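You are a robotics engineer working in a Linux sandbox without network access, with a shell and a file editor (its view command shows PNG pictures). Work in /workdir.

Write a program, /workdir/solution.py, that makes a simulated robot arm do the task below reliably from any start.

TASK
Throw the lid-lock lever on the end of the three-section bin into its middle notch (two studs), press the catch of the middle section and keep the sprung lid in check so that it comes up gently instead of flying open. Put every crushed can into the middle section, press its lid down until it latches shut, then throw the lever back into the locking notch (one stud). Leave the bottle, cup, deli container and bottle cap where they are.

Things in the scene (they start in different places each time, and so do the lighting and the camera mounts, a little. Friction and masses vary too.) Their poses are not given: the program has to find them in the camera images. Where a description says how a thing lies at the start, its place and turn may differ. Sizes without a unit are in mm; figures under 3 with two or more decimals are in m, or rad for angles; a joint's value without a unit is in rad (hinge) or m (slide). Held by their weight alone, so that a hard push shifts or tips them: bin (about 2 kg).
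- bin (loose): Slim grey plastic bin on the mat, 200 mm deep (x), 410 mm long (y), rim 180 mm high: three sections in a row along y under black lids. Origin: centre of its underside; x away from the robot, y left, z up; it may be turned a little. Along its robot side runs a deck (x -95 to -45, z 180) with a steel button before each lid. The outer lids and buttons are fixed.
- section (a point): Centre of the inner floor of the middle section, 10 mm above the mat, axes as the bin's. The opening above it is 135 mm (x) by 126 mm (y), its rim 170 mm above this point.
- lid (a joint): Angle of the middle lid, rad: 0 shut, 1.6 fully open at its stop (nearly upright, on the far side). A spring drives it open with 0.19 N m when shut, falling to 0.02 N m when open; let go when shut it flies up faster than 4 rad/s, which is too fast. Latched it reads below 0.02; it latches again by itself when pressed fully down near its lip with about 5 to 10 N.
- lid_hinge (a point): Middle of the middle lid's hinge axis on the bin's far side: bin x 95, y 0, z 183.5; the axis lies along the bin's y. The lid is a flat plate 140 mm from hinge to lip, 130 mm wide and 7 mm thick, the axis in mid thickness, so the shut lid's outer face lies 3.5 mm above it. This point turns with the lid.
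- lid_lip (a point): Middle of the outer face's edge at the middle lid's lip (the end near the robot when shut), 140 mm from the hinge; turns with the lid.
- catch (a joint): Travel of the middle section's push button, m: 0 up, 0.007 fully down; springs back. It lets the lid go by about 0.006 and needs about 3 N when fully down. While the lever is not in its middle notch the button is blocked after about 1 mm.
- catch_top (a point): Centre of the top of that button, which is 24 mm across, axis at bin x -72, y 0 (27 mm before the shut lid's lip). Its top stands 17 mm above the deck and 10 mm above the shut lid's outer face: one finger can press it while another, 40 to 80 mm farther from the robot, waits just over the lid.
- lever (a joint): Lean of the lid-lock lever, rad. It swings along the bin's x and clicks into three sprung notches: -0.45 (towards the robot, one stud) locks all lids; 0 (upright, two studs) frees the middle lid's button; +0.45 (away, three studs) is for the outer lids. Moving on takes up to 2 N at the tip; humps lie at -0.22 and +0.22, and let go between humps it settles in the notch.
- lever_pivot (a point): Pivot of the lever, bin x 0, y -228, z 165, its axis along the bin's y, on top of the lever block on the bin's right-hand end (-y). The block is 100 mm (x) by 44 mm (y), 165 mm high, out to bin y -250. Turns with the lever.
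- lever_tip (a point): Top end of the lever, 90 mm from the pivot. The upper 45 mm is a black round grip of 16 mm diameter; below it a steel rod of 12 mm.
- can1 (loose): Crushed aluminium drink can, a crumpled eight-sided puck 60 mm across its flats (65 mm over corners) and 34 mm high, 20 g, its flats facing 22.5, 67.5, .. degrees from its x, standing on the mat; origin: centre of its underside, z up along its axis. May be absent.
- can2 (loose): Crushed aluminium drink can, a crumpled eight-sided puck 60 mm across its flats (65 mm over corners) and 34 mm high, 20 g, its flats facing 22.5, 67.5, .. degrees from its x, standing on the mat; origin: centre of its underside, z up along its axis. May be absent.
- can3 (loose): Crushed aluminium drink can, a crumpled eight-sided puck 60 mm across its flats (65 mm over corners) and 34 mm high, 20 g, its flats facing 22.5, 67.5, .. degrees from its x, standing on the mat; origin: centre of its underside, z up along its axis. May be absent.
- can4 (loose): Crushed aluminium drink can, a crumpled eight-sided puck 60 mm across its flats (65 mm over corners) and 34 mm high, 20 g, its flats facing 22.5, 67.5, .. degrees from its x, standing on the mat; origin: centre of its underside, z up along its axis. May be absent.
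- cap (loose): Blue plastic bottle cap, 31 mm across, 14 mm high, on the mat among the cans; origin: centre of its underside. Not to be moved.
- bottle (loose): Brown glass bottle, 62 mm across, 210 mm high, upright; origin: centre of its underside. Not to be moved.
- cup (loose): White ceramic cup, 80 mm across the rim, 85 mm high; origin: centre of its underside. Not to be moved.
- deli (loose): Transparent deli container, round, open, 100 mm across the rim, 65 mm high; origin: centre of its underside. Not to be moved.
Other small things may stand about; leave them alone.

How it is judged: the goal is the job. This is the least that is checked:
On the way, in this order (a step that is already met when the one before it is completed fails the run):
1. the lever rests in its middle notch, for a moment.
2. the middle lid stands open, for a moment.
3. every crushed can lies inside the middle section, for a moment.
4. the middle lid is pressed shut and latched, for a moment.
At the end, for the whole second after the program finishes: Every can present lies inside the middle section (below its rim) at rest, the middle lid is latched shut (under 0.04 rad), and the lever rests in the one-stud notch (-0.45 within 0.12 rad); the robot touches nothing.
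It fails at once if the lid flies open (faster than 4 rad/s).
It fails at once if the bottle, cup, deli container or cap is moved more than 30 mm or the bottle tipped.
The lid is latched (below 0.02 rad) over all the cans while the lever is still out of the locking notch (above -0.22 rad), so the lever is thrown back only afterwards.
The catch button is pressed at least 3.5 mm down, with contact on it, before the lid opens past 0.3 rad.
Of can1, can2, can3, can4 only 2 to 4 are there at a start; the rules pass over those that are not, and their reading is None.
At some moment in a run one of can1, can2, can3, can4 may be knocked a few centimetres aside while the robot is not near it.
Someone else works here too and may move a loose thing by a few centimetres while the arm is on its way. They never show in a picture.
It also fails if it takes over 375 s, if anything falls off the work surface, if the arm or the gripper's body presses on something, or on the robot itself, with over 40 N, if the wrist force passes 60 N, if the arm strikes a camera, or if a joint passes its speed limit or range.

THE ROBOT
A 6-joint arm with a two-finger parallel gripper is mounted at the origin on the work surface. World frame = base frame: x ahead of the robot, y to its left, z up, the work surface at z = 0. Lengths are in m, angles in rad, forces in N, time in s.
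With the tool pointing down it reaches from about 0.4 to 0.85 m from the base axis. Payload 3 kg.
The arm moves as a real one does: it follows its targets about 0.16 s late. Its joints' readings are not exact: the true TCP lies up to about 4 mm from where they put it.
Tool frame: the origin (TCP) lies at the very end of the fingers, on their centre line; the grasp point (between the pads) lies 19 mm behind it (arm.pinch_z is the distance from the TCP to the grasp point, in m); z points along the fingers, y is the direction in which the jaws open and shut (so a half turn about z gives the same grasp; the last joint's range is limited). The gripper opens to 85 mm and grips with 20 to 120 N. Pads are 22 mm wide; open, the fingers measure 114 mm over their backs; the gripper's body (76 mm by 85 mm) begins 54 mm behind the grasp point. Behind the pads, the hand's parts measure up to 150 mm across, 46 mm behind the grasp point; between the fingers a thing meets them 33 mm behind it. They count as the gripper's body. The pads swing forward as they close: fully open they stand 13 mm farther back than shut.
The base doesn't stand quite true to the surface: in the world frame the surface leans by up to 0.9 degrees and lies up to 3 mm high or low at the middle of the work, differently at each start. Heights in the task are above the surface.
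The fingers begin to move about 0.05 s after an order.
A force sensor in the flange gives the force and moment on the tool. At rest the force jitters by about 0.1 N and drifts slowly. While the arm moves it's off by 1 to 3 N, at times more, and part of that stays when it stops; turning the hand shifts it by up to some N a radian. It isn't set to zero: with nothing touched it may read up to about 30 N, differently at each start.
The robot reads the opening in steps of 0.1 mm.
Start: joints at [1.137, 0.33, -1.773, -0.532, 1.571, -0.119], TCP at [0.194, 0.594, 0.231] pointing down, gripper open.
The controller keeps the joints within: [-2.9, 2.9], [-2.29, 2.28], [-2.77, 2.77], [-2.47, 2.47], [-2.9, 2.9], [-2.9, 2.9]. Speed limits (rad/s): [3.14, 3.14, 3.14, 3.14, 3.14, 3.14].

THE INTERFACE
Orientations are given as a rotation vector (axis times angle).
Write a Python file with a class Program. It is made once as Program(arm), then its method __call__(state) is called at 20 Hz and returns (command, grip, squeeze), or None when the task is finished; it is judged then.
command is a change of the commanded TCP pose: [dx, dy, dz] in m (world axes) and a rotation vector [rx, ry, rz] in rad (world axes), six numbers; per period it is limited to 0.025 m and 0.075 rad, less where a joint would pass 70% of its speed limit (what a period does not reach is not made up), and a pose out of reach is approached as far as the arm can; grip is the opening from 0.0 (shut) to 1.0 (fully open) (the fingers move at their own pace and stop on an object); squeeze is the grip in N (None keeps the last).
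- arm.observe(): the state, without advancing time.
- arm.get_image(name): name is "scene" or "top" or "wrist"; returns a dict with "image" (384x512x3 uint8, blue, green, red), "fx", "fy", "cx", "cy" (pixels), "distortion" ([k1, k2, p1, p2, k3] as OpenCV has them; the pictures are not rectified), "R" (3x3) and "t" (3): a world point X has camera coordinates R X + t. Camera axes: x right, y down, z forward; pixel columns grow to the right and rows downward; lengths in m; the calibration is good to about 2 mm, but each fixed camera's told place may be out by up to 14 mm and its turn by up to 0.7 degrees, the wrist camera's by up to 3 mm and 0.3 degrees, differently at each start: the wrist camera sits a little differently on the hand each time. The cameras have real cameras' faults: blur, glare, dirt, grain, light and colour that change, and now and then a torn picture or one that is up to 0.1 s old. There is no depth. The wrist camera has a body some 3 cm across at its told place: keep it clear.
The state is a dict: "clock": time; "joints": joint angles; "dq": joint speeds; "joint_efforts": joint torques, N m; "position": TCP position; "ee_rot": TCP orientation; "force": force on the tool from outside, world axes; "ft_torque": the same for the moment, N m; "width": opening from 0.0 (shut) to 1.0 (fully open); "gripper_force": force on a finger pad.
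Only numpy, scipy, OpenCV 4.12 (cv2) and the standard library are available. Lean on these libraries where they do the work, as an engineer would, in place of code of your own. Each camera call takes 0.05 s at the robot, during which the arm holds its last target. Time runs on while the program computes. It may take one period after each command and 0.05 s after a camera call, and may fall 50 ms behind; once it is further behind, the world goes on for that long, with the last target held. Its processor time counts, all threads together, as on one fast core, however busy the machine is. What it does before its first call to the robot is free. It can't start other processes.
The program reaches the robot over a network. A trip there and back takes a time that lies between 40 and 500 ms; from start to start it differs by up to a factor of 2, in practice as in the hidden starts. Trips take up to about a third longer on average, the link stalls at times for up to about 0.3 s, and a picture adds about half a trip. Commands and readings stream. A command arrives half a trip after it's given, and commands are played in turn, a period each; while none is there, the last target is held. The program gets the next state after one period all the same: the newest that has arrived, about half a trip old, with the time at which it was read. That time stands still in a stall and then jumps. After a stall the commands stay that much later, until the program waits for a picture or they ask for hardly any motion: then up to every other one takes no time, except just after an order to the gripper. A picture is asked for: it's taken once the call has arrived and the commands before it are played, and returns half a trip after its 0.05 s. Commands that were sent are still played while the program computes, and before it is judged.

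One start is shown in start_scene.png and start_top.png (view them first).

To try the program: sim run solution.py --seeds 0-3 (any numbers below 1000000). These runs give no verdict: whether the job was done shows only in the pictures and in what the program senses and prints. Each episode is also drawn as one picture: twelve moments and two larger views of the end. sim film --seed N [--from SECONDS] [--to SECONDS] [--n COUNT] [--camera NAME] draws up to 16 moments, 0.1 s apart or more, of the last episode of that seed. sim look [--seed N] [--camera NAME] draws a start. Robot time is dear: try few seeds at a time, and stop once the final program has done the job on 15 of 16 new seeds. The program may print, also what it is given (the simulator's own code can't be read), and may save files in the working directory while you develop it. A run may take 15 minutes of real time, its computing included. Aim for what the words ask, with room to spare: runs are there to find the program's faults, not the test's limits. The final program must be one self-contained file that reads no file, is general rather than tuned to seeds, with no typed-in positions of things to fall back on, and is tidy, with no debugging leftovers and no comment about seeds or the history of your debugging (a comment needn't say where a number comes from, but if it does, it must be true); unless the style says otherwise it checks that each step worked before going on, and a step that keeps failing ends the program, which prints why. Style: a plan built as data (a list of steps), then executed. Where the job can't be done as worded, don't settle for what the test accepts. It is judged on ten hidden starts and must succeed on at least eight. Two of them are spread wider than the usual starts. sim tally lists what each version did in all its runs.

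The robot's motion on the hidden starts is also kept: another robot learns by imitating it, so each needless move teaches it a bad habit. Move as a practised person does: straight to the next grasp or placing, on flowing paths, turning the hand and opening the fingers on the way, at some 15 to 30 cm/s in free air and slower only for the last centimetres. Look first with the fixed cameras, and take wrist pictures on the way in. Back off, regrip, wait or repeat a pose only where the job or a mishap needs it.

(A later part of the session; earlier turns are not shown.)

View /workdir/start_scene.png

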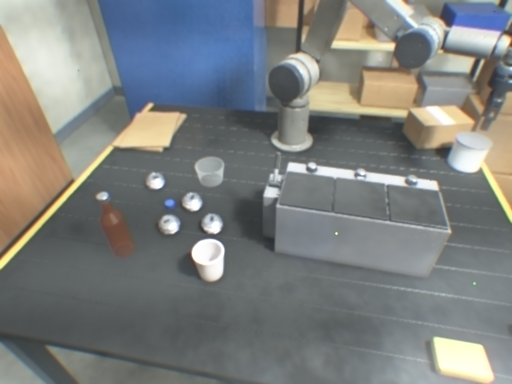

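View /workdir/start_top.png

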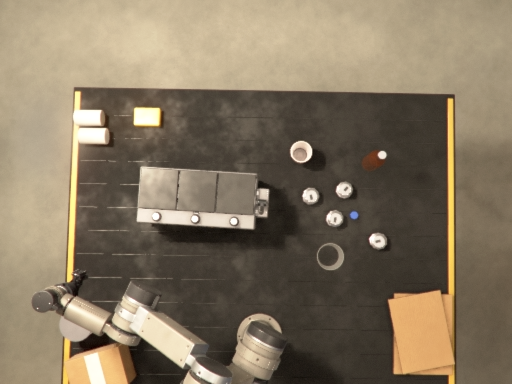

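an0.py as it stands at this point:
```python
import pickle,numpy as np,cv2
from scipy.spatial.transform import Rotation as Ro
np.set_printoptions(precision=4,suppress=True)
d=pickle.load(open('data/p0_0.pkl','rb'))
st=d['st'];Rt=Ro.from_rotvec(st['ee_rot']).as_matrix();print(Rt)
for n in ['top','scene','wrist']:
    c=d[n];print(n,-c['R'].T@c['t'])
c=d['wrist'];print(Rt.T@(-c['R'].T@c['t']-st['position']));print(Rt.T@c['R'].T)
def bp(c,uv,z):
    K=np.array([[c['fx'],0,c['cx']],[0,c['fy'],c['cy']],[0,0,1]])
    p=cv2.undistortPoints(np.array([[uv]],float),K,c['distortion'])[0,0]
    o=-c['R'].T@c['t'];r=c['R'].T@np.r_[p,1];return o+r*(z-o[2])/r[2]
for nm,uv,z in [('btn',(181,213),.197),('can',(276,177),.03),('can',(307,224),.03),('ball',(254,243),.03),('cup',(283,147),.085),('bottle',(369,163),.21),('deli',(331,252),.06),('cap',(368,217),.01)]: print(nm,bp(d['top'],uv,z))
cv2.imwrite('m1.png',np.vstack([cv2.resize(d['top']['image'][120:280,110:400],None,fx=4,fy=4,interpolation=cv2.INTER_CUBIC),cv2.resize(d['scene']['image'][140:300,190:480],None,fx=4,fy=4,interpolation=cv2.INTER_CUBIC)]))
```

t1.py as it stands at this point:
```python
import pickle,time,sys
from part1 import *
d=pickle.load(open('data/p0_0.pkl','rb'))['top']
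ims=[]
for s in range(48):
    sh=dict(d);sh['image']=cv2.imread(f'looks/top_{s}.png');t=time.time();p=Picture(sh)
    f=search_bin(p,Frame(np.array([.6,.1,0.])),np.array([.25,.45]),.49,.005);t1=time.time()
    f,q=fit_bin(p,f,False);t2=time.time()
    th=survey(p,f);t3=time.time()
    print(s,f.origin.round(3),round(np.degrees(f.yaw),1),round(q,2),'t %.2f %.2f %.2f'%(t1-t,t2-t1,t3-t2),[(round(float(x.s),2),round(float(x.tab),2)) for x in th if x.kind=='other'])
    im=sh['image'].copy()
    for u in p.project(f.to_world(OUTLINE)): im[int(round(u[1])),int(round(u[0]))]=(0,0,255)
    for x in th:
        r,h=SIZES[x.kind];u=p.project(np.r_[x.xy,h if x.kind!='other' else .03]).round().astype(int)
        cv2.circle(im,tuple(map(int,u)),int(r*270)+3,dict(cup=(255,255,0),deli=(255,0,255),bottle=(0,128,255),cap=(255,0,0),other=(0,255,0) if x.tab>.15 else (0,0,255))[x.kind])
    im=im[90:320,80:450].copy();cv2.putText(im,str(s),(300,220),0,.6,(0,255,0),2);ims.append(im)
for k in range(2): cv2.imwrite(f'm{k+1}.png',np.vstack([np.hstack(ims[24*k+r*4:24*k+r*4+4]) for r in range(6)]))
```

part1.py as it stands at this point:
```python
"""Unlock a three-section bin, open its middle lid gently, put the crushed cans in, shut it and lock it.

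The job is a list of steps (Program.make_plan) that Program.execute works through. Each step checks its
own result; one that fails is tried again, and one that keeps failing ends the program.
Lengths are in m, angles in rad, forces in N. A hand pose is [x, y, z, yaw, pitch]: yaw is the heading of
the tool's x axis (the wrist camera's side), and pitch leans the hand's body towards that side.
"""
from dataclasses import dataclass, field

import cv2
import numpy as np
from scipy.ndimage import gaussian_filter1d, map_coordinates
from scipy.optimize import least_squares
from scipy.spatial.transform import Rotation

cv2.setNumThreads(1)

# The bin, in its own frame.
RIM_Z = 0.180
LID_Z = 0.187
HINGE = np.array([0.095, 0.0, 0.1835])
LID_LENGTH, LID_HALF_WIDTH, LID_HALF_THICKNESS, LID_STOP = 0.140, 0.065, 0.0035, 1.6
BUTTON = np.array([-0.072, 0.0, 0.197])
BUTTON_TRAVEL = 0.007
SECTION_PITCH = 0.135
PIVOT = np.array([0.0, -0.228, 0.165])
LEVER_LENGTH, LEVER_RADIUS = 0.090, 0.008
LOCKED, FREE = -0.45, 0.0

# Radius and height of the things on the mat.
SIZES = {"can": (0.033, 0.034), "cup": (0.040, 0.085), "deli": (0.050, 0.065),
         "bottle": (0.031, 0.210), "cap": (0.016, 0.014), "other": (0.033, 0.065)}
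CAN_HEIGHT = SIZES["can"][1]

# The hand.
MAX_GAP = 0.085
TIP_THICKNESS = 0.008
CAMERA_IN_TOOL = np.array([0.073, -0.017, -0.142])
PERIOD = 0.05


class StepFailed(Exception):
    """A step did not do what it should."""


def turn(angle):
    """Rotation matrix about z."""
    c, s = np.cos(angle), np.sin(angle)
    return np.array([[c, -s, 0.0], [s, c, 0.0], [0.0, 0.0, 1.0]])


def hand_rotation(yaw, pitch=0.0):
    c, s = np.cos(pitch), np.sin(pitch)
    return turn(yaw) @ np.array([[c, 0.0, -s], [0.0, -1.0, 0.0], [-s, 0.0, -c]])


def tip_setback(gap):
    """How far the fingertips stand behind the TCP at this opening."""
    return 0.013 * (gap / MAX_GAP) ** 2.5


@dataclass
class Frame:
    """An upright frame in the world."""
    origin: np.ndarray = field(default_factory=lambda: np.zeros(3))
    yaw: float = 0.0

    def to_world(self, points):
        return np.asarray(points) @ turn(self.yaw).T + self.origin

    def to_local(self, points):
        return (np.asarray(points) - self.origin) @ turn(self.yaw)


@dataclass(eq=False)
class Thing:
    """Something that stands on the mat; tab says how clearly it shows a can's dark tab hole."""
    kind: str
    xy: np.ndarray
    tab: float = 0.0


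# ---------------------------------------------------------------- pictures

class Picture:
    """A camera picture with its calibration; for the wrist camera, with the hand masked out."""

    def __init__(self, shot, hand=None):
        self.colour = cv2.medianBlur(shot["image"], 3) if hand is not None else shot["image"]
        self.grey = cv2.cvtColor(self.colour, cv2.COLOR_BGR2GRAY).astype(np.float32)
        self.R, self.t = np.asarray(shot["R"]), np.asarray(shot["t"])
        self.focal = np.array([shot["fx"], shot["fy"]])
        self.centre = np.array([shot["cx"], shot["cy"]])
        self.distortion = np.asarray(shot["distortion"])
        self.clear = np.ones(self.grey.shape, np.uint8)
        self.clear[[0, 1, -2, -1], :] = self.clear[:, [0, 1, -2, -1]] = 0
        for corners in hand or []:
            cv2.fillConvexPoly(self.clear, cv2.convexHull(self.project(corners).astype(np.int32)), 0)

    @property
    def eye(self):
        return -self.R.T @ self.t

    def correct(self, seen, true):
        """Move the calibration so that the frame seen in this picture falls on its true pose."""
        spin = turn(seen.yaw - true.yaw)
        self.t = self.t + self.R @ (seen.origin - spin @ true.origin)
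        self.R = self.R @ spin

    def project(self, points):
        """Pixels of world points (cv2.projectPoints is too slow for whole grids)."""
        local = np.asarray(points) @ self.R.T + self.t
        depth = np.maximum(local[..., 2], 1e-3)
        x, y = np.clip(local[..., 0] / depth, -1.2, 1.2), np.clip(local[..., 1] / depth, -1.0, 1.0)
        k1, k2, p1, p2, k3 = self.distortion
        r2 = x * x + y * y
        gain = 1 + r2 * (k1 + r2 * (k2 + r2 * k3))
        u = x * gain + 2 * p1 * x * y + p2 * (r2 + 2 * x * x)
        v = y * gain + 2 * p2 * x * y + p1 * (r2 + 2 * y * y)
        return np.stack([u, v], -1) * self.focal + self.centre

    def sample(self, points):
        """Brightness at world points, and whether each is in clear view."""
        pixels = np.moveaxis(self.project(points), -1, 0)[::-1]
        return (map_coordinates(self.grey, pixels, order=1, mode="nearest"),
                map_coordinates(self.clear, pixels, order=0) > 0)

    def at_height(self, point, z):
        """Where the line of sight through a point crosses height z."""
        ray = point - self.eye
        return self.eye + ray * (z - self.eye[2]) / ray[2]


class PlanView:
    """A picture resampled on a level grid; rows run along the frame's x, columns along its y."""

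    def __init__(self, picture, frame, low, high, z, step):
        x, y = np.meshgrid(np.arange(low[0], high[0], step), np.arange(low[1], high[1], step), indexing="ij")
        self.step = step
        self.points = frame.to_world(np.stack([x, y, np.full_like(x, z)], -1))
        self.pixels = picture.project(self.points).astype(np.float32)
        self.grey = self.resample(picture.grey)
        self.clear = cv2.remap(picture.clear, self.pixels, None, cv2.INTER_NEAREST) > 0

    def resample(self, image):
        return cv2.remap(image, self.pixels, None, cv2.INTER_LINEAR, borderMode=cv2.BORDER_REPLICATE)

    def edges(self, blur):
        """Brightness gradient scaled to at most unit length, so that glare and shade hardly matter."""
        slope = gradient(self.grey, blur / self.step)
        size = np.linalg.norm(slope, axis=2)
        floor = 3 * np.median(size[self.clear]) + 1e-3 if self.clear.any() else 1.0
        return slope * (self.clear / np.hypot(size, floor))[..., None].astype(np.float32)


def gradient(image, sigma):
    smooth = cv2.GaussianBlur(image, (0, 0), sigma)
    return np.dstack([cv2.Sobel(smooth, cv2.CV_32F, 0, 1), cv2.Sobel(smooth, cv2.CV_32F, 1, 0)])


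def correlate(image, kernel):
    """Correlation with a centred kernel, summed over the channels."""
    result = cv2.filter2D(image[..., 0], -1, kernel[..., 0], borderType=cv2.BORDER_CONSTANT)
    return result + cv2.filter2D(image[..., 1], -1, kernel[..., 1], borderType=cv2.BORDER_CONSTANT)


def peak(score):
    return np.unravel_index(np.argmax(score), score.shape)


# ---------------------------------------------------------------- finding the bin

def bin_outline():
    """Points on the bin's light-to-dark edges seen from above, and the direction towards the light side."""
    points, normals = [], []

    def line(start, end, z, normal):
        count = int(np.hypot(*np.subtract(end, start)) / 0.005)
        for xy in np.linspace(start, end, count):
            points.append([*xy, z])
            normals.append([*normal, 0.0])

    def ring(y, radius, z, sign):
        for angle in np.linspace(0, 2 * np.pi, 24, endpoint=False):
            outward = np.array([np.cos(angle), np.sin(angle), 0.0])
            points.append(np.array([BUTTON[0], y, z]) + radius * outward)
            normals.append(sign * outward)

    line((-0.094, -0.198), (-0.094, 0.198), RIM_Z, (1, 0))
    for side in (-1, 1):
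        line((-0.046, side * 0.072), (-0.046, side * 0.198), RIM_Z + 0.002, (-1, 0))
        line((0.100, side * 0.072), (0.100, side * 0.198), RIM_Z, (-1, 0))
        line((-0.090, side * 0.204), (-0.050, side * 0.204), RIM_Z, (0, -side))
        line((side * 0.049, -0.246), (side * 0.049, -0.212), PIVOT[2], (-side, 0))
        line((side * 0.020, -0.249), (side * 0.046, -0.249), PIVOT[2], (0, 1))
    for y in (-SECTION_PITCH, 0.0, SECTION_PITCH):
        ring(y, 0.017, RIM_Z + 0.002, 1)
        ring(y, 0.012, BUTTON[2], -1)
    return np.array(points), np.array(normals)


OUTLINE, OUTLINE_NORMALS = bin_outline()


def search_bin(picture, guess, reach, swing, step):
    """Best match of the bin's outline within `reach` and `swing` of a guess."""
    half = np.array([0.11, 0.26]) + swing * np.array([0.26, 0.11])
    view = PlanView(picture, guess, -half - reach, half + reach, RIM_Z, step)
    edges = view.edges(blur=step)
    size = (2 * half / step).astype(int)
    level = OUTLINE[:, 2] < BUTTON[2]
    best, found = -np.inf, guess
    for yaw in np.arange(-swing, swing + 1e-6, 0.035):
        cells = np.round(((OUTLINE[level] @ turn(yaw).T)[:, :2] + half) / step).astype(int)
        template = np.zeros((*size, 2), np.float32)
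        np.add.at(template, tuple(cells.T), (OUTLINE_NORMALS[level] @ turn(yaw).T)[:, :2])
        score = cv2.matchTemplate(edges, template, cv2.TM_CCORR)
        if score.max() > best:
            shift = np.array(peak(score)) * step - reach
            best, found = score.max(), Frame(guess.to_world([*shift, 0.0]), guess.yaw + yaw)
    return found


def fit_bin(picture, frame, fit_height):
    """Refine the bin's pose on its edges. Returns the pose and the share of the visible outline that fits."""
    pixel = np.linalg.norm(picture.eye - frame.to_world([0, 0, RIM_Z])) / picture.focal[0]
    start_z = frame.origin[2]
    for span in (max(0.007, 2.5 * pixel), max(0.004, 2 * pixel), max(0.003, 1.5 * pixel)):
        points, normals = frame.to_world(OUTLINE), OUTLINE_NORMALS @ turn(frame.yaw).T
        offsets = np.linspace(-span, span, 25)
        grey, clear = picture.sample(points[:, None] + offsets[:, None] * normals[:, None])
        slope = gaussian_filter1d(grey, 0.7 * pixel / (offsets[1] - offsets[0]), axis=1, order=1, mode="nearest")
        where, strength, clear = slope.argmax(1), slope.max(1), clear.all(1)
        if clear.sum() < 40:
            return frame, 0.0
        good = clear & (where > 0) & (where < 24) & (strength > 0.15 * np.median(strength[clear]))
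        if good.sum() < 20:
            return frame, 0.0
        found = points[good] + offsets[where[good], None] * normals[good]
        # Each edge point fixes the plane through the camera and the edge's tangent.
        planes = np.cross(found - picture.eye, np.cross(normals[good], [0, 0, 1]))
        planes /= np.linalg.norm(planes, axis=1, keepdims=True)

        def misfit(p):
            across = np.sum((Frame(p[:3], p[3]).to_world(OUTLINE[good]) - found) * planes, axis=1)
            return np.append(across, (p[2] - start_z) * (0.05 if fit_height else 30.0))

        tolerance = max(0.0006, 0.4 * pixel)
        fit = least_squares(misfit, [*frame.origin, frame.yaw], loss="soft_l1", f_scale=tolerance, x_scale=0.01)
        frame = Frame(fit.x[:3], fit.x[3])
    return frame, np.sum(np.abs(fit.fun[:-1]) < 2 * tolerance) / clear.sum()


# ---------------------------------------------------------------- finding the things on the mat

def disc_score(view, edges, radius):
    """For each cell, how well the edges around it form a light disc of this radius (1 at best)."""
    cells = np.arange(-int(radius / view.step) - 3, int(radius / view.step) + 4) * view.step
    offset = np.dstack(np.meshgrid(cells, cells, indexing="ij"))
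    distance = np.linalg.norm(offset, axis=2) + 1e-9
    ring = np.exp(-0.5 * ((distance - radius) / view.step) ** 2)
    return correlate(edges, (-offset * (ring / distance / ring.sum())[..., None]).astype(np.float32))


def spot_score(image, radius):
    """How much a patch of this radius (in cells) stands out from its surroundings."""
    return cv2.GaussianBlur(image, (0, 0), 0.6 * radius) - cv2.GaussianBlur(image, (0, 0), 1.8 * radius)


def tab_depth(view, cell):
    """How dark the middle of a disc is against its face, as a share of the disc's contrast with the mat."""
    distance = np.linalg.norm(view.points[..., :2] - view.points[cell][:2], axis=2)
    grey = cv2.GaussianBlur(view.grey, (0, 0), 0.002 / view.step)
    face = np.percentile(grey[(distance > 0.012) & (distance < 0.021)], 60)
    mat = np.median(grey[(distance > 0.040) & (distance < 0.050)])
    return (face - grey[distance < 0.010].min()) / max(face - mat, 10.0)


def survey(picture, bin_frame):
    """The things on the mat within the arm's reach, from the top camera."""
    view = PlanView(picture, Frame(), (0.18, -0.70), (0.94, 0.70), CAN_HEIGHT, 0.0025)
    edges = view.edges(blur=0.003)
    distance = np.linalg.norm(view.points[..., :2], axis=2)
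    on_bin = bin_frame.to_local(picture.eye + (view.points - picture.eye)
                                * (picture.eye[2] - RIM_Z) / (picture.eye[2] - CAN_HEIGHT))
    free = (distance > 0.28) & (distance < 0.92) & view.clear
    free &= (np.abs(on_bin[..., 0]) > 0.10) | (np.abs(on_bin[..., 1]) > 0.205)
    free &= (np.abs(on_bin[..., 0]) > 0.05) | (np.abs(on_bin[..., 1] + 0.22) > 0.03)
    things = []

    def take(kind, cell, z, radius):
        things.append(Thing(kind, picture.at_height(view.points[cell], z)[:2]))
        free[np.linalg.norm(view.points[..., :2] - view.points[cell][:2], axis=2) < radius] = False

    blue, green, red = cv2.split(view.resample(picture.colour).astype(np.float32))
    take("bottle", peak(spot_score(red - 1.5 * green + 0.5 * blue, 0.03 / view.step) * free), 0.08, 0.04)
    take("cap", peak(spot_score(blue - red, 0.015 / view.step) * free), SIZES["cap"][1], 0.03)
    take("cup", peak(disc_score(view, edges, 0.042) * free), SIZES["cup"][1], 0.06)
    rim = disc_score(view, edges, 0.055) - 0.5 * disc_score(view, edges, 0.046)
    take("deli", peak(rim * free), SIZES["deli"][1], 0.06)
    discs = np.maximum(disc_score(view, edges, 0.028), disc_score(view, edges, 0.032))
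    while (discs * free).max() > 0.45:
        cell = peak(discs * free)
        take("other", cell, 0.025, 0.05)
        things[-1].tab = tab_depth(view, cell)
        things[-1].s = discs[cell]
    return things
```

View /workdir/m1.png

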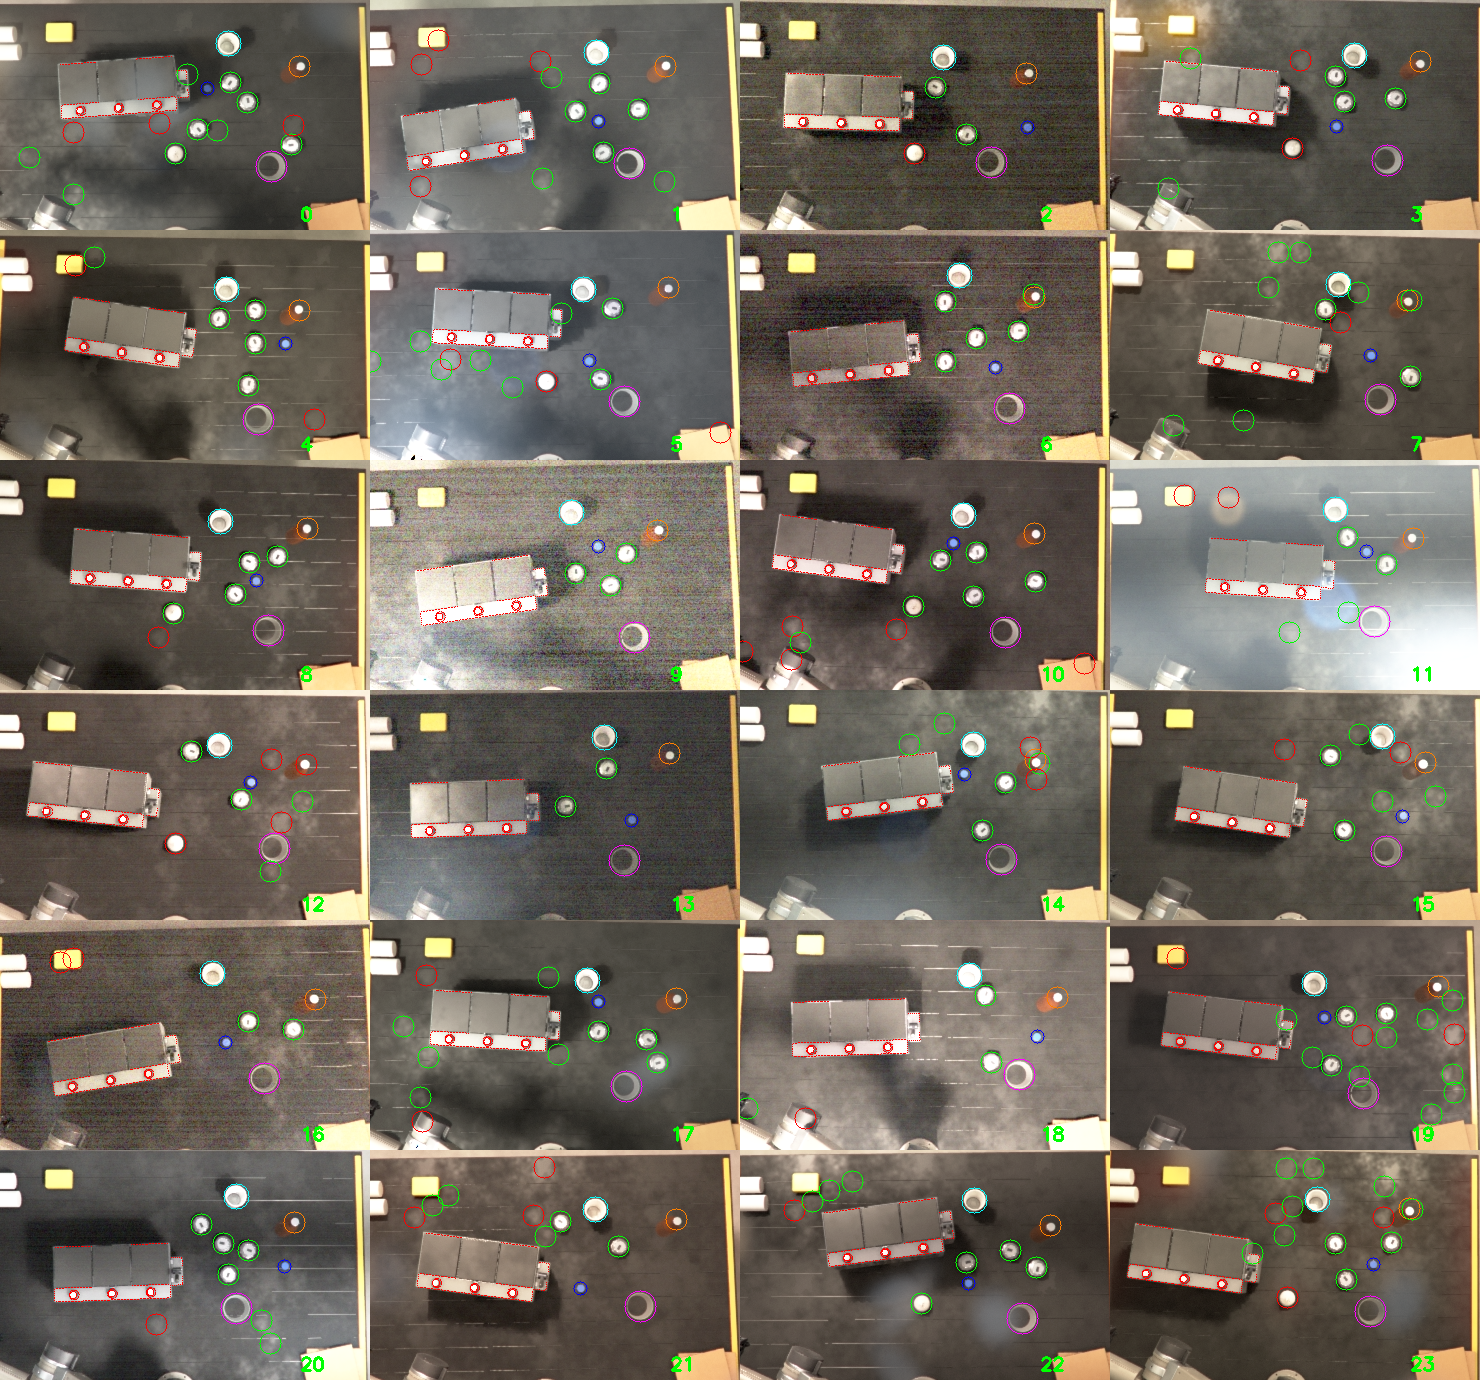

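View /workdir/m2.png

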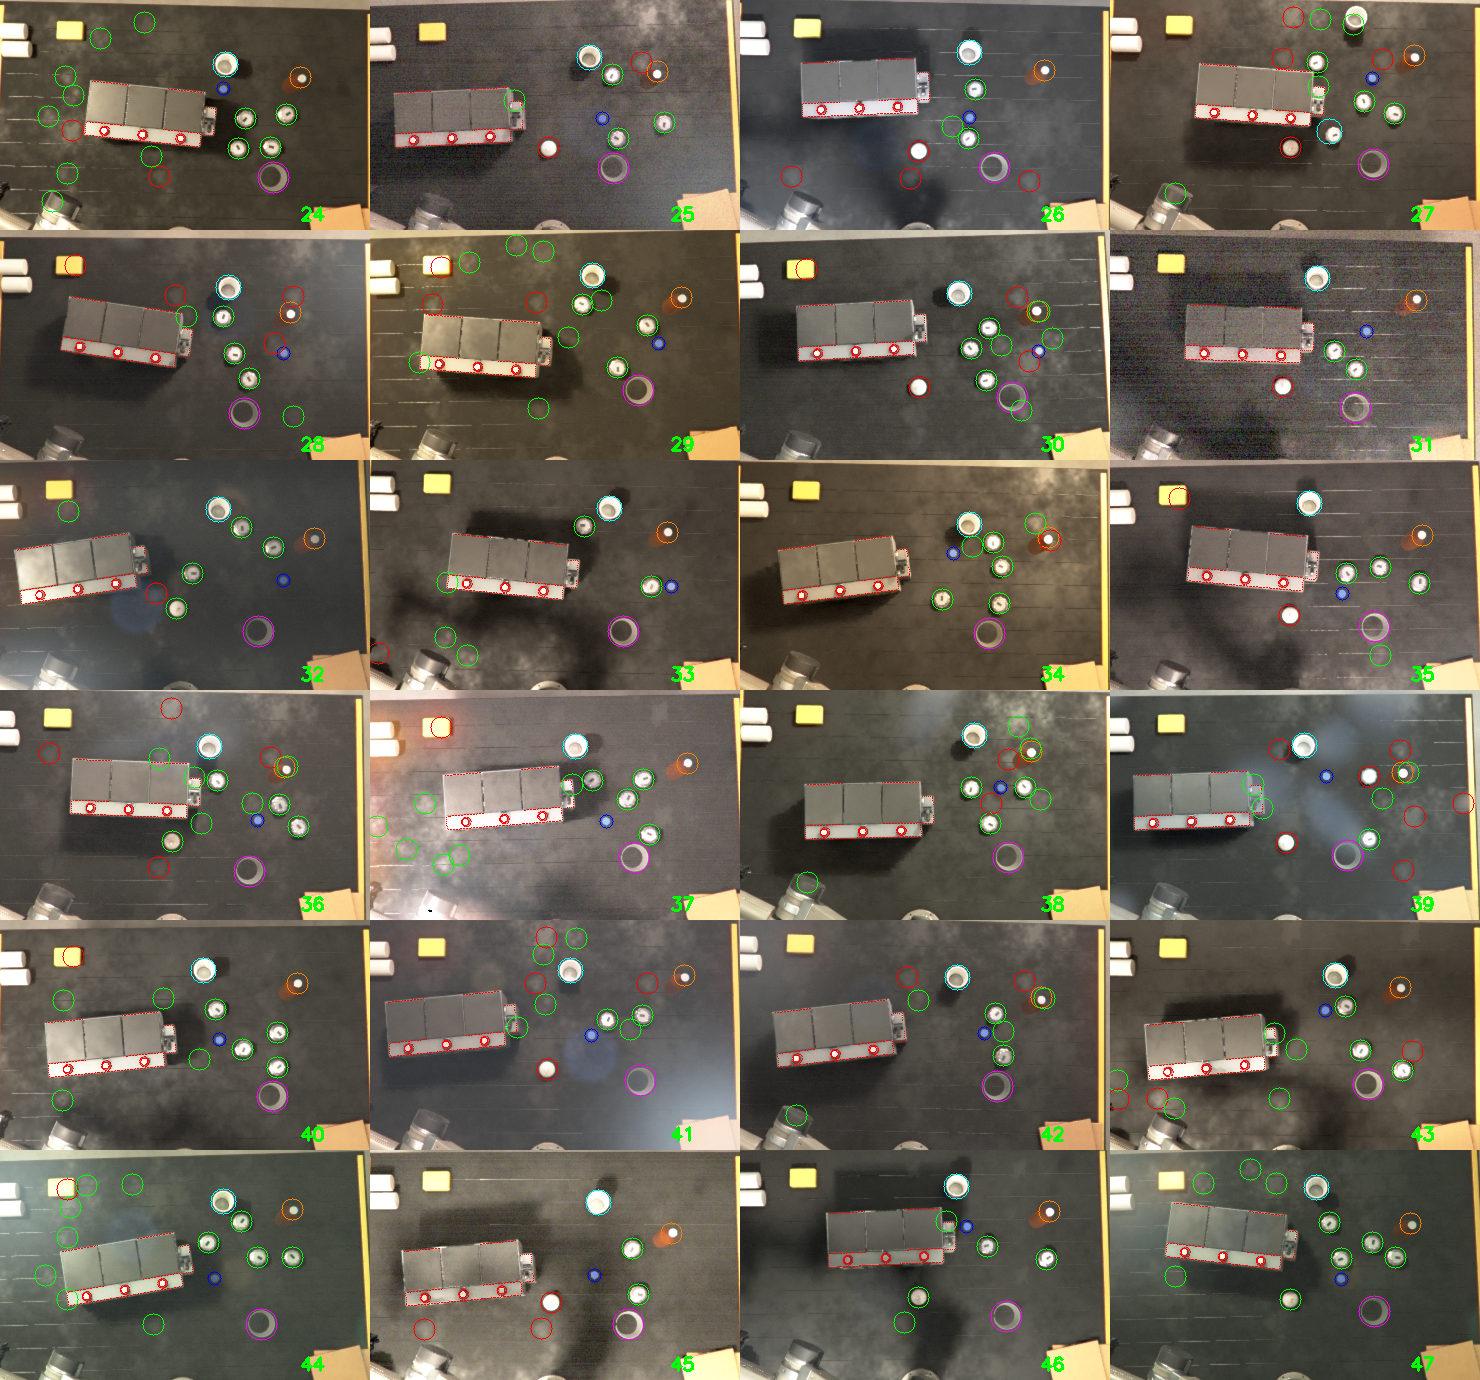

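```bash
cd /workdir; cat > t2.py <<'E'
import pickle,time,sys
from part1 import *
d=pickle.load(open('data/p0_0.pkl','rb'))['top']
L=[]
for s in range(48):
    sh=dict(d);sh['image']=cv2.imread(f'looks/top_{s}.png');p=Picture(sh)
    f=search_bin(p,Frame(np.array([.6,.1,0.])),np.array([.25,.45]),.49,.008)
    f,q=fit_bin(p,f,False)
    if q<.65: print(s,q)
    for x in survey(p,f):
        if x.kind=='other' and x.s>.85:
            v=PlanView(p,Frame(np.r_[x.xy,0]),(-.045,-.045),(.045,.045),.025,.00075)
            im=cv2.remap(p.colour,v.pixels,None,cv2.INTER_CUBIC)[:120,:120].copy()
            cv2.putText(im,f'{s} {x.tab:.2f}',(0,10),0,.4,(0,255,0));L.append((x.tab,im))
L.sort(key=lambda a:a[0]);L=[a[1] for a in L[:60]]
cv2.imwrite('m1.png',np.vstack([np.hstack(L[r*12:r*12+12]) for r in range(5)]))
im=[cv2.resize(cv2.imread(f'looks/scene_{i}.png')[130:290,80:320],None,fx=2,fy=2,interpolation=cv2.INTER_CUBIC) for i in (39,32,16,18,45,36,9,11,27)]
cv2.imwrite('m2.png',np.vstack([np.hstack(im[r*3:r*3+3]) for r in range(3)]))
E
python3 t2.py
```

View /workdir/m1.png

View /workdir/m2.png

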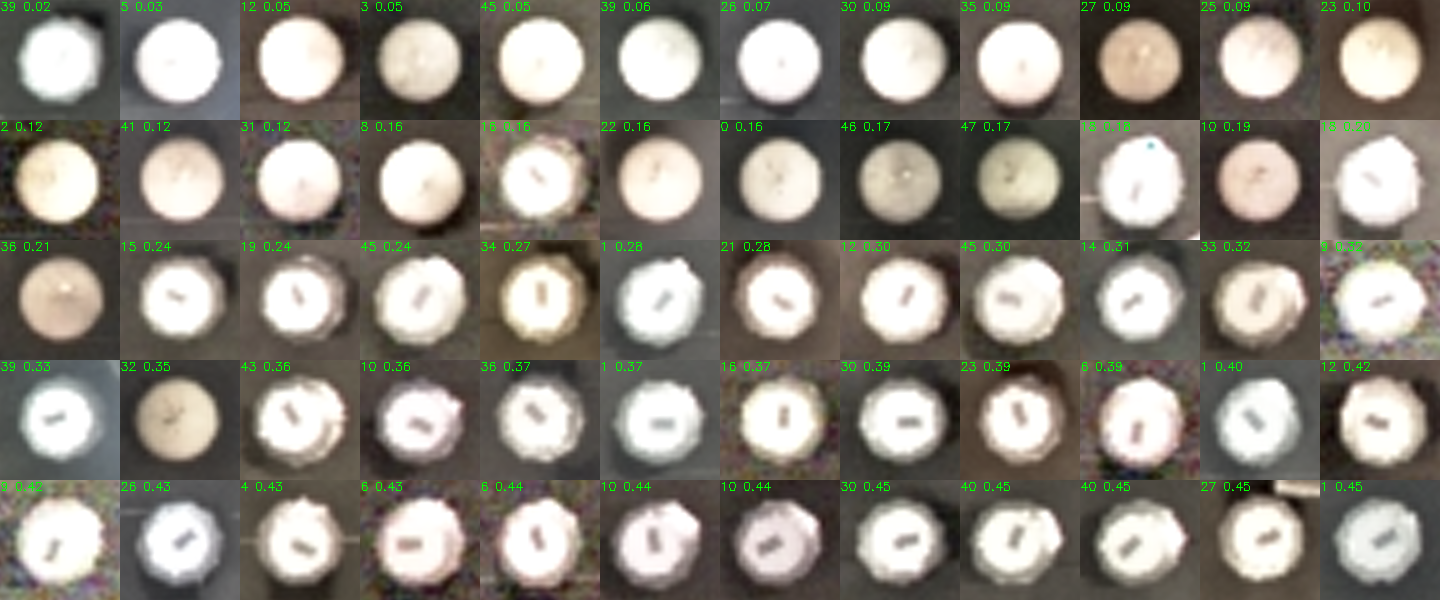

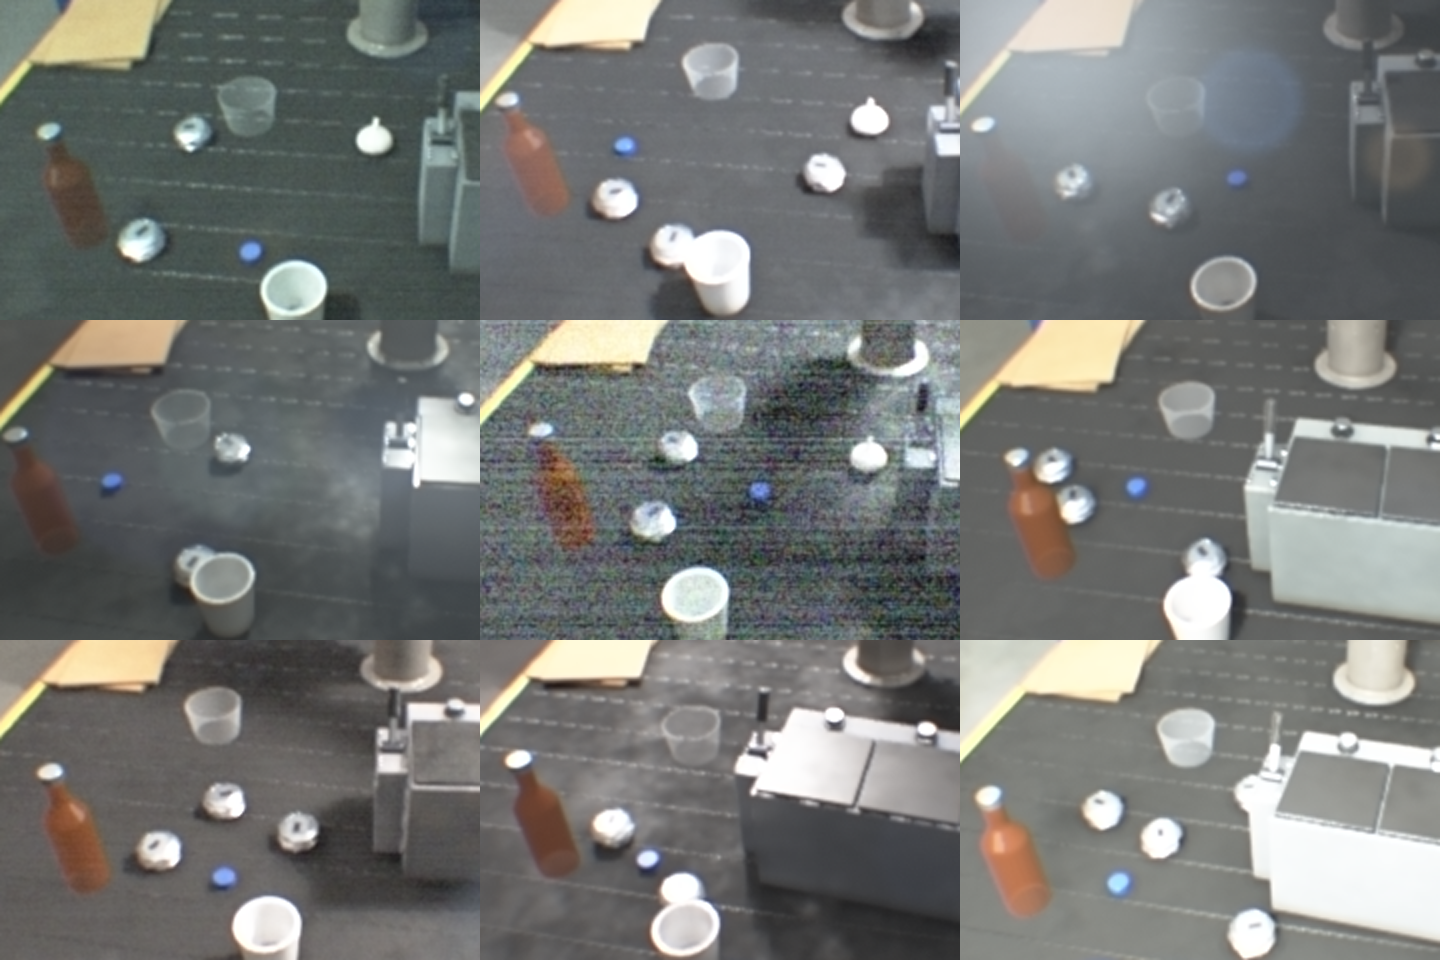

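```bash
cd /workdir; python3 - <<'E'
s=open('part1.py').read()
a=s.index('def tab_depth'); 
s=s[:a]+'''def inspect_disc(picture, xy):
    """Measure a can-sized disc: its centre, how ragged its outline is and how dark its middle is."""
    angles = np.linspace(0, 2 * np.pi, 36, endpoint=False)
    radii = np.arange(0.0, 0.048, 0.0005)
    spokes = np.stack([np.cos(angles), np.sin(angles), 0 * angles], 1)
    centre = np.array([*xy, CAN_HEIGHT / 2])
    outer = (radii > 0.022) & (radii < 0.040)
    for _ in range(2):
        grey, clear = picture.sample(centre + spokes[:, None] * radii[:, None])
        fall = -gaussian_filter1d(grey, 2.0, axis=1, order=1)[:, outer]
        seen = clear[:, radii < 0.040].all(1)
        if seen.sum() < 18:
            return None
        edge = radii[outer][fall.argmax(1)][seen]
        basis = np.column_stack([spokes[seen, :2], np.ones(seen.sum())])
        fit = least_squares(lambda p: basis @ p - edge, [0, 0, 0.03], loss="soft_l1", f_scale=0.002, x_scale=0.01)
        centre[:2] += fit.x[:2]
    face = np.percentile(grey[:, (radii > 0.014) & (radii < 0.021)], 60)
    contrast = max(face - np.median(grey[:, radii > 0.040]), 10.0)
    steep = fall.max(1)[seen]
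    return centre[:2], np.mean(np.abs(fit.fun)), (face - grey[:, radii < 0.012].min()) / contrast, steep.mean()/contrast, steep.std()/steep.mean(), fit.x[2]


def survey(picture, bin_frame):
    """The things on the mat within the arm's reach, from the top camera."""
    view = PlanView(picture, Frame(), (0.18, -0.70), (0.96, 0.70), CAN_HEIGHT, 0.003)
    edges = view.edges(blur=0.003)
    x, y = view.points[..., 0], view.points[..., 1]
    on_bin = np.abs(bin_frame.to_local(picture.at_height(view.points, RIM_Z)) + [0, 0.0225, 0])
    free = view.clear & (np.hypot(x, y) > 0.28) & (np.hypot(x, y) < 0.95)
    free &= (on_bin[..., 0] > 0.05) | (on_bin[..., 1] > 0.2275)
    free &= (on_bin[..., 0] > 0.10) | (on_bin[..., 1] > 0.18)
    things = []

    def take(kind, score, least, z):
        cell = peak(score * free)
        if score[cell] < least:
            return False
        things.append(Thing(kind, picture.at_height(view.points[cell], z)[:2]))
        things[-1].s=score[cell]
        free[np.hypot(x - x[cell], y - y[cell]) < SIZES[kind][0] + 0.015] = False
        return True

    blue, green, red = cv2.split(view.resample(picture.colour).astype(np.float32))
    take("bottle", spot_score(red - 1.5 * green + 0.5 * blue, 0.03 / view.step), 3.0, 0.08)
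    take("cap", spot_score(blue - red, 0.015 / view.step), 8.0, SIZES["cap"][1])
    discs = np.maximum(disc_score(view, edges, 0.028), disc_score(view, edges, 0.032))
    take("cup", disc_score(view, edges, 0.043), 0.6, SIZES["cup"][1])
    take("deli", disc_score(view, edges, 0.055) - 0.5 * disc_score(view, edges, 0.046), 0.2, SIZES["deli"][1])
    while take("other", discs, 0.4, CAN_HEIGHT / 2):
        things[-1].m = inspect_disc(picture, things[-1].xy)
    return things
'''
s=s.replace('''        ray = point - self.eye
        return self.eye + ray * (z - self.eye[2]) / ray[2]''','''        ray = point - self.eye
        return self.eye + ray * (z - self.eye[2]) / ray[..., 2:]''')
s=s.replace("floor = 3 * np.median(size[self.clear]) + 1e-3 if self.clear.any() else 1.0","floor = 2 * np.median(size[self.clear]) + 15.0 if self.clear.any() else 1.0")
open('part1.py','w').write(s)
E
cat > t2.py <<'E'
import pickle,time,sys
from part1 import *
d=pickle.load(open('data/p0_0.pkl','rb'))['top']
L=[];S={}
for s in range(48):
    sh=dict(d);sh['image']=cv2.imread(f'looks/top_{s}.png');p=Picture(sh);t=time.time()
    f=search_bin(p,Frame(np.array([.6,.1,0.])),np.array([.25,.45]),.49,.008)
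    f,q=fit_bin(p,f,False);t1=time.time()
    if q<.65: print(s,q)
    for x in survey(p,f):
        S.setdefault(x.kind,[]).append(round(float(x.s),2))
        if x.kind=='other' and x.s>.75:
            g=np.linalg.norm(x.xy-[.37,.02])<.07 
            L.append((x.m[1]*1000,s,g,x.m[2],x.m[3],x.m[4],x.m[5]*1000))
print(t1-t,time.time()-t1)
for k,v in S.items(): print(k,len(v),sorted(v)[:90 if k=='other' else 8])
L.sort()
for l in L[:45]: print('%.2f s%d %s tab %.2f steep %.3f var %.2f r %.1f'%l)
print()
for l in L:
  if l[3]<.4 and not l[2]: print('%.2f s%d %s tab %.2f steep %.3f var %.2f r %.1f'%l)
E
python3 t2.py
```

```text
0.28400182723999023 0.5424118041992188
bottle 48 [11.32, 12.47, 14.31, 14.38, 14.53, 14.98, 15.28, 15.68]
cap 48 [33.98, 34.23, 46.42, 49.29, 50.21, 51.05, 52.56, 53.53]
cup 48 [0.92, 0.96, 0.96, 0.96, 0.96, 0.96, 0.96, 0.96]
deli 48 [0.71, 0.72, 0.73, 0.76, 0.77, 0.77, 0.79, 0.8]
other 539 [0.4, 0.4, 0.4, 0.4, 0.4, 0.4, 0.4, 0.4, 0.4, 0.4, 0.4, 0.4, 0.4, 0.41, 0.41, 0.41, 0.41, 0.41, 0.41, 0.41, 0.41, 0.41, 0.41, 0.41, 0.41, 0.41, 0.41, 0.41, 0.41, 0.41, 0.41, 0.41, 0.41, 0.41, 0.41, 0.41, 0.41, 0.42, 0.42, 0.42, 0.42, 0.42, 0.42, 0.42, 0.42, 0.42, 0.42, 0.42, 0.42, 0.42, 0.42, 0.42, 0.42, 0.42, 0.42, 0.42, 0.42, 0.42, 0.42, 0.42, 0.42, 0.43, 0.43, 0.43, 0.43, 0.43, 0.43, 0.43, 0.43, 0.43, 0.43, 0.43, 0.43, 0.43, 0.43, 0.43, 0.43, 0.43, 0.43, 0.43, 0.43, 0.43, 0.43, 0.44, 0.44, 0.44, 0.44, 0.44, 0.44, 0.44]
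0.41 s39 True tab 0.10 steep 0.072 var 0.17 r 30.5
0.43 s35 True tab 0.16 steep 0.079 var 0.14 r 31.1
0.46 s32 True tab 0.44 steep 0.059 var 0.20 r 30.0
0.46 s10 True tab 0.30 steep 0.066 var 0.13 r 29.8
0.48 s2 True tab 0.15 steep 0.069 var 0.17 r 30.6
0.48 s3 True tab 0.08 steep 0.061 var 0.15 r 30.3
0.48 s25 True tab 0.21 steep 0.066 var 0.18 r 30.1
0.48 s46 True tab 0.23 steep 0.063 var 0.13 r 30.1
0.49 s47 True tab 0.28 steep 0.055 var 0.21 r 30.1
0.49 s31 True tab 0.17 steep 0.074 var 0.17 r 30.5
0.49 s41 True tab 0.19 steep 0.063 var 0.17 r 30.2
0.50 s36 True tab 0.26 steep 0.064 var 0.12 r 30.3
0.52 s26 True tab 0.14 steep 0.079 var 0.11 r 30.6
0.53 s23 True tab 0.17 steep 0.069 var 0.17 r 30.1
0.53 s22 True tab 0.24 steep 0.064 var 0.12 r 30.6
0.55 s9 False tab 0.63 steep 0.063 var 0.21 r 31.6
0.56 s5 True tab 0.07 steep 0.079 var 0.11 r 31.0
0.58 s45 True tab 0.08 steep 0.083 var 0.12 r 31.5
0.58 s27 True tab 0.13 steep 0.065 var 0.13 r 30.2
0.58 s0 True tab 0.24 steep 0.065 var 0.12 r 30.2
0.60 s8 True tab 0.19 steep 0.072 var 0.15 r 31.0
0.60 s30 True tab 0.16 steep 0.069 var 0.16 r 30.9
0.65 s12 False tab 0.43 steep 0.061 var 0.12 r 31.6
0.69 s12 True tab 0.06 steep 0.077 var 0.11 r 31.0
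0.88 s37 False tab 0.74 steep 0.057 var 0.19 r 32.0
0.93 s12 False tab 0.50 steep 0.056 var 0.26 r 32.6
0.94 s6 False tab 0.49 steep 0.062 var 0.20 r 31.6
0.95 s29 False tab 0.54 steep 0.055 var 0.21 r 32.6
0.98 s9 False tab 0.52 steep 0.071 var 0.22 r 32.0
0.99 s29 False tab 0.62 steep 0.054 var 0.27 r 32.3
1.08 s39 False tab 0.49 steep 0.050 var 0.13 r 26.2
1.10 s23 False tab 0.70 steep 0.050 var 0.14 r 23.9
1.11 s9 False tab 0.59 steep 0.073 var 0.14 r 32.3
1.11 s24 False tab 0.82 steep 0.055 var 0.32 r 32.0
1.14 s6 False tab 0.52 steep 0.059 var 0.22 r 32.0
1.20 s1 False tab 0.52 steep 0.052 var 0.19 r 31.1
1.22 s14 False tab 0.69 steep 0.049 var 0.16 r 25.7
1.25 s27 False tab 0.74 steep 0.057 var 0.23 r 31.6
1.26 s44 False tab 0.76 steep 0.052 var 0.28 r 31.6
1.26 s18 False tab 0.31 steep 0.075 var 0.19 r 32.3
1.27 s45 False tab 0.30 steep 0.059 var 0.27 r 32.9
1.29 s21 False tab 0.37 steep 0.054 var 0.15 r 26.1
1.34 s18 False tab 0.27 steep 0.080 var 0.19 r 31.4
1.35 s39 False tab 0.04 steep 0.051 var 0.13 r 30.6
1.36 s14 False tab 0.42 steep 0.049 var 0.12 r 26.9

1.26 s18 False tab 0.31 steep 0.075 var 0.19 r 32.3
1.27 s45 False tab 0.30 steep 0.059 var 0.27 r 32.9
1.29 s21 False tab 0.37 steep 0.054 var 0.15 r 26.1
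1.34 s18 False tab 0.27 steep 0.080 var 0.19 r 31.4
1.35 s39 False tab 0.04 steep 0.051 var 0.13 r 30.6
1.48 s45 False tab 0.36 steep 0.062 var 0.25 r 32.8
1.72 s1 False tab 0.37 steep 0.058 var 0.26 r 30.7
1.96 s34 False tab 0.33 steep 0.048 var 0.12 r 26.1
2.27 s15 False tab 0.36 steep 0.050 var 0.15 r 28.0
2.45 s33 False tab 0.38 steep 0.054 var 0.27 r 29.2
2.48 s28 False tab 0.04 steep 0.049 var 0.38 r 28.2
2.64 s42 False tab 0.02 steep 0.050 var 0.41 r 28.4
2.68 s8 False tab 0.02 steep 0.051 var 0.38 r 30.1
2.69 s19 False tab 0.38 steep 0.056 var 0.16 r 25.5
2.92 s33 False tab 0.02 steep 0.060 var 0.45 r 29.9
2.98 s11 False tab 0.06 steep 0.061 var 0.32 r 30.1
2.98 s34 False tab 0.00 steep 0.049 var 0.44 r 28.9
2.99 s16 False tab 0.28 steep 0.051 var 0.18 r 28.3
3.00 s29 False tab 0.03 steep 0.068 var 0.46 r 29.6
3.00 s39 False tab 0.03 steep 0.043 var 0.50 r 30.1
3.04 s31 False tab 0.14 steep 0.063 var 0.34 r 29.9
3.07 s20 False tab 0.07 steep 0.056 var 0.40 r 29.5
3.09 s19 False tab 0.02 steep 0.052 var 0.41 r 29.7
3.12 s21 False tab -0.01 steep 0.062 var 0.39 r 30.2
3.13 s36 False tab 0.02 steep 0.052 var 0.41 r 30.4
3.17 s26 False tab 0.02 steep 0.063 var 0.47 r 30.7
3.17 s12 False tab 0.01 steep 0.045 var 0.49 r 29.1
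3.23 s35 False tab 0.03 steep 0.062 var 0.42 r 31.0
3.23 s18 False tab 0.09 steep 0.066 var 0.47 r 28.9
3.24 s38 False tab 0.01 steep 0.042 var 0.42 r 28.0
3.24 s14 False tab -0.00 steep 0.055 var 0.32 r 29.7
3.26 s24 False tab 0.03 steep 0.061 var 0.42 r 29.8
3.26 s23 False tab 0.04 steep 0.046 var 0.43 r 29.7
3.27 s4 False tab 0.04 steep 0.054 var 0.36 r 29.9
3.28 s10 False tab 0.02 steep 0.061 var 0.45 r 30.4
3.31 s0 False tab 0.05 steep 0.059 var 0.40 r 30.3
3.34 s25 False tab 0.03 steep 0.044 var 0.40 r 28.5
3.39 s7 False tab 0.03 steep 0.060 var 0.34 r 30.2
3.44 s27 False tab 0.02 steep 0.059 var 0.38 r 30.0
3.46 s15 False tab 0.01 steep 0.051 var 0.37 r 29.8
3.48 s22 False tab 0.11 steep 0.063 var 0.37 r 30.3
3.48 s17 False tab 0.02 steep 0.062 var 0.47 r 29.8
3.48 s44 False tab 0.02 steep 0.063 var 0.39 r 29.7
3.50 s43 False tab 0.01 steep 0.058 var 0.52 r 30.6
3.56 s47 False tab 0.02 steep 0.063 var 0.43 r 30.7
3.58 s5 False tab 0.01 steep 0.061 var 0.55 r 31.1
3.58 s32 False tab 0.01 steep 0.060 var 0.45 r 29.3
3.68 s3 False tab 0.01 steep 0.060 var 0.47 r 30.7
3.68 s30 False tab -0.00 steep 0.048 var 0.40 r 28.8
3.71 s41 False tab 0.03 steep 0.059 var 0.41 r 29.6
4.02 s16 False tab 0.12 steep 0.058 var 0.34 r 28.3
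```

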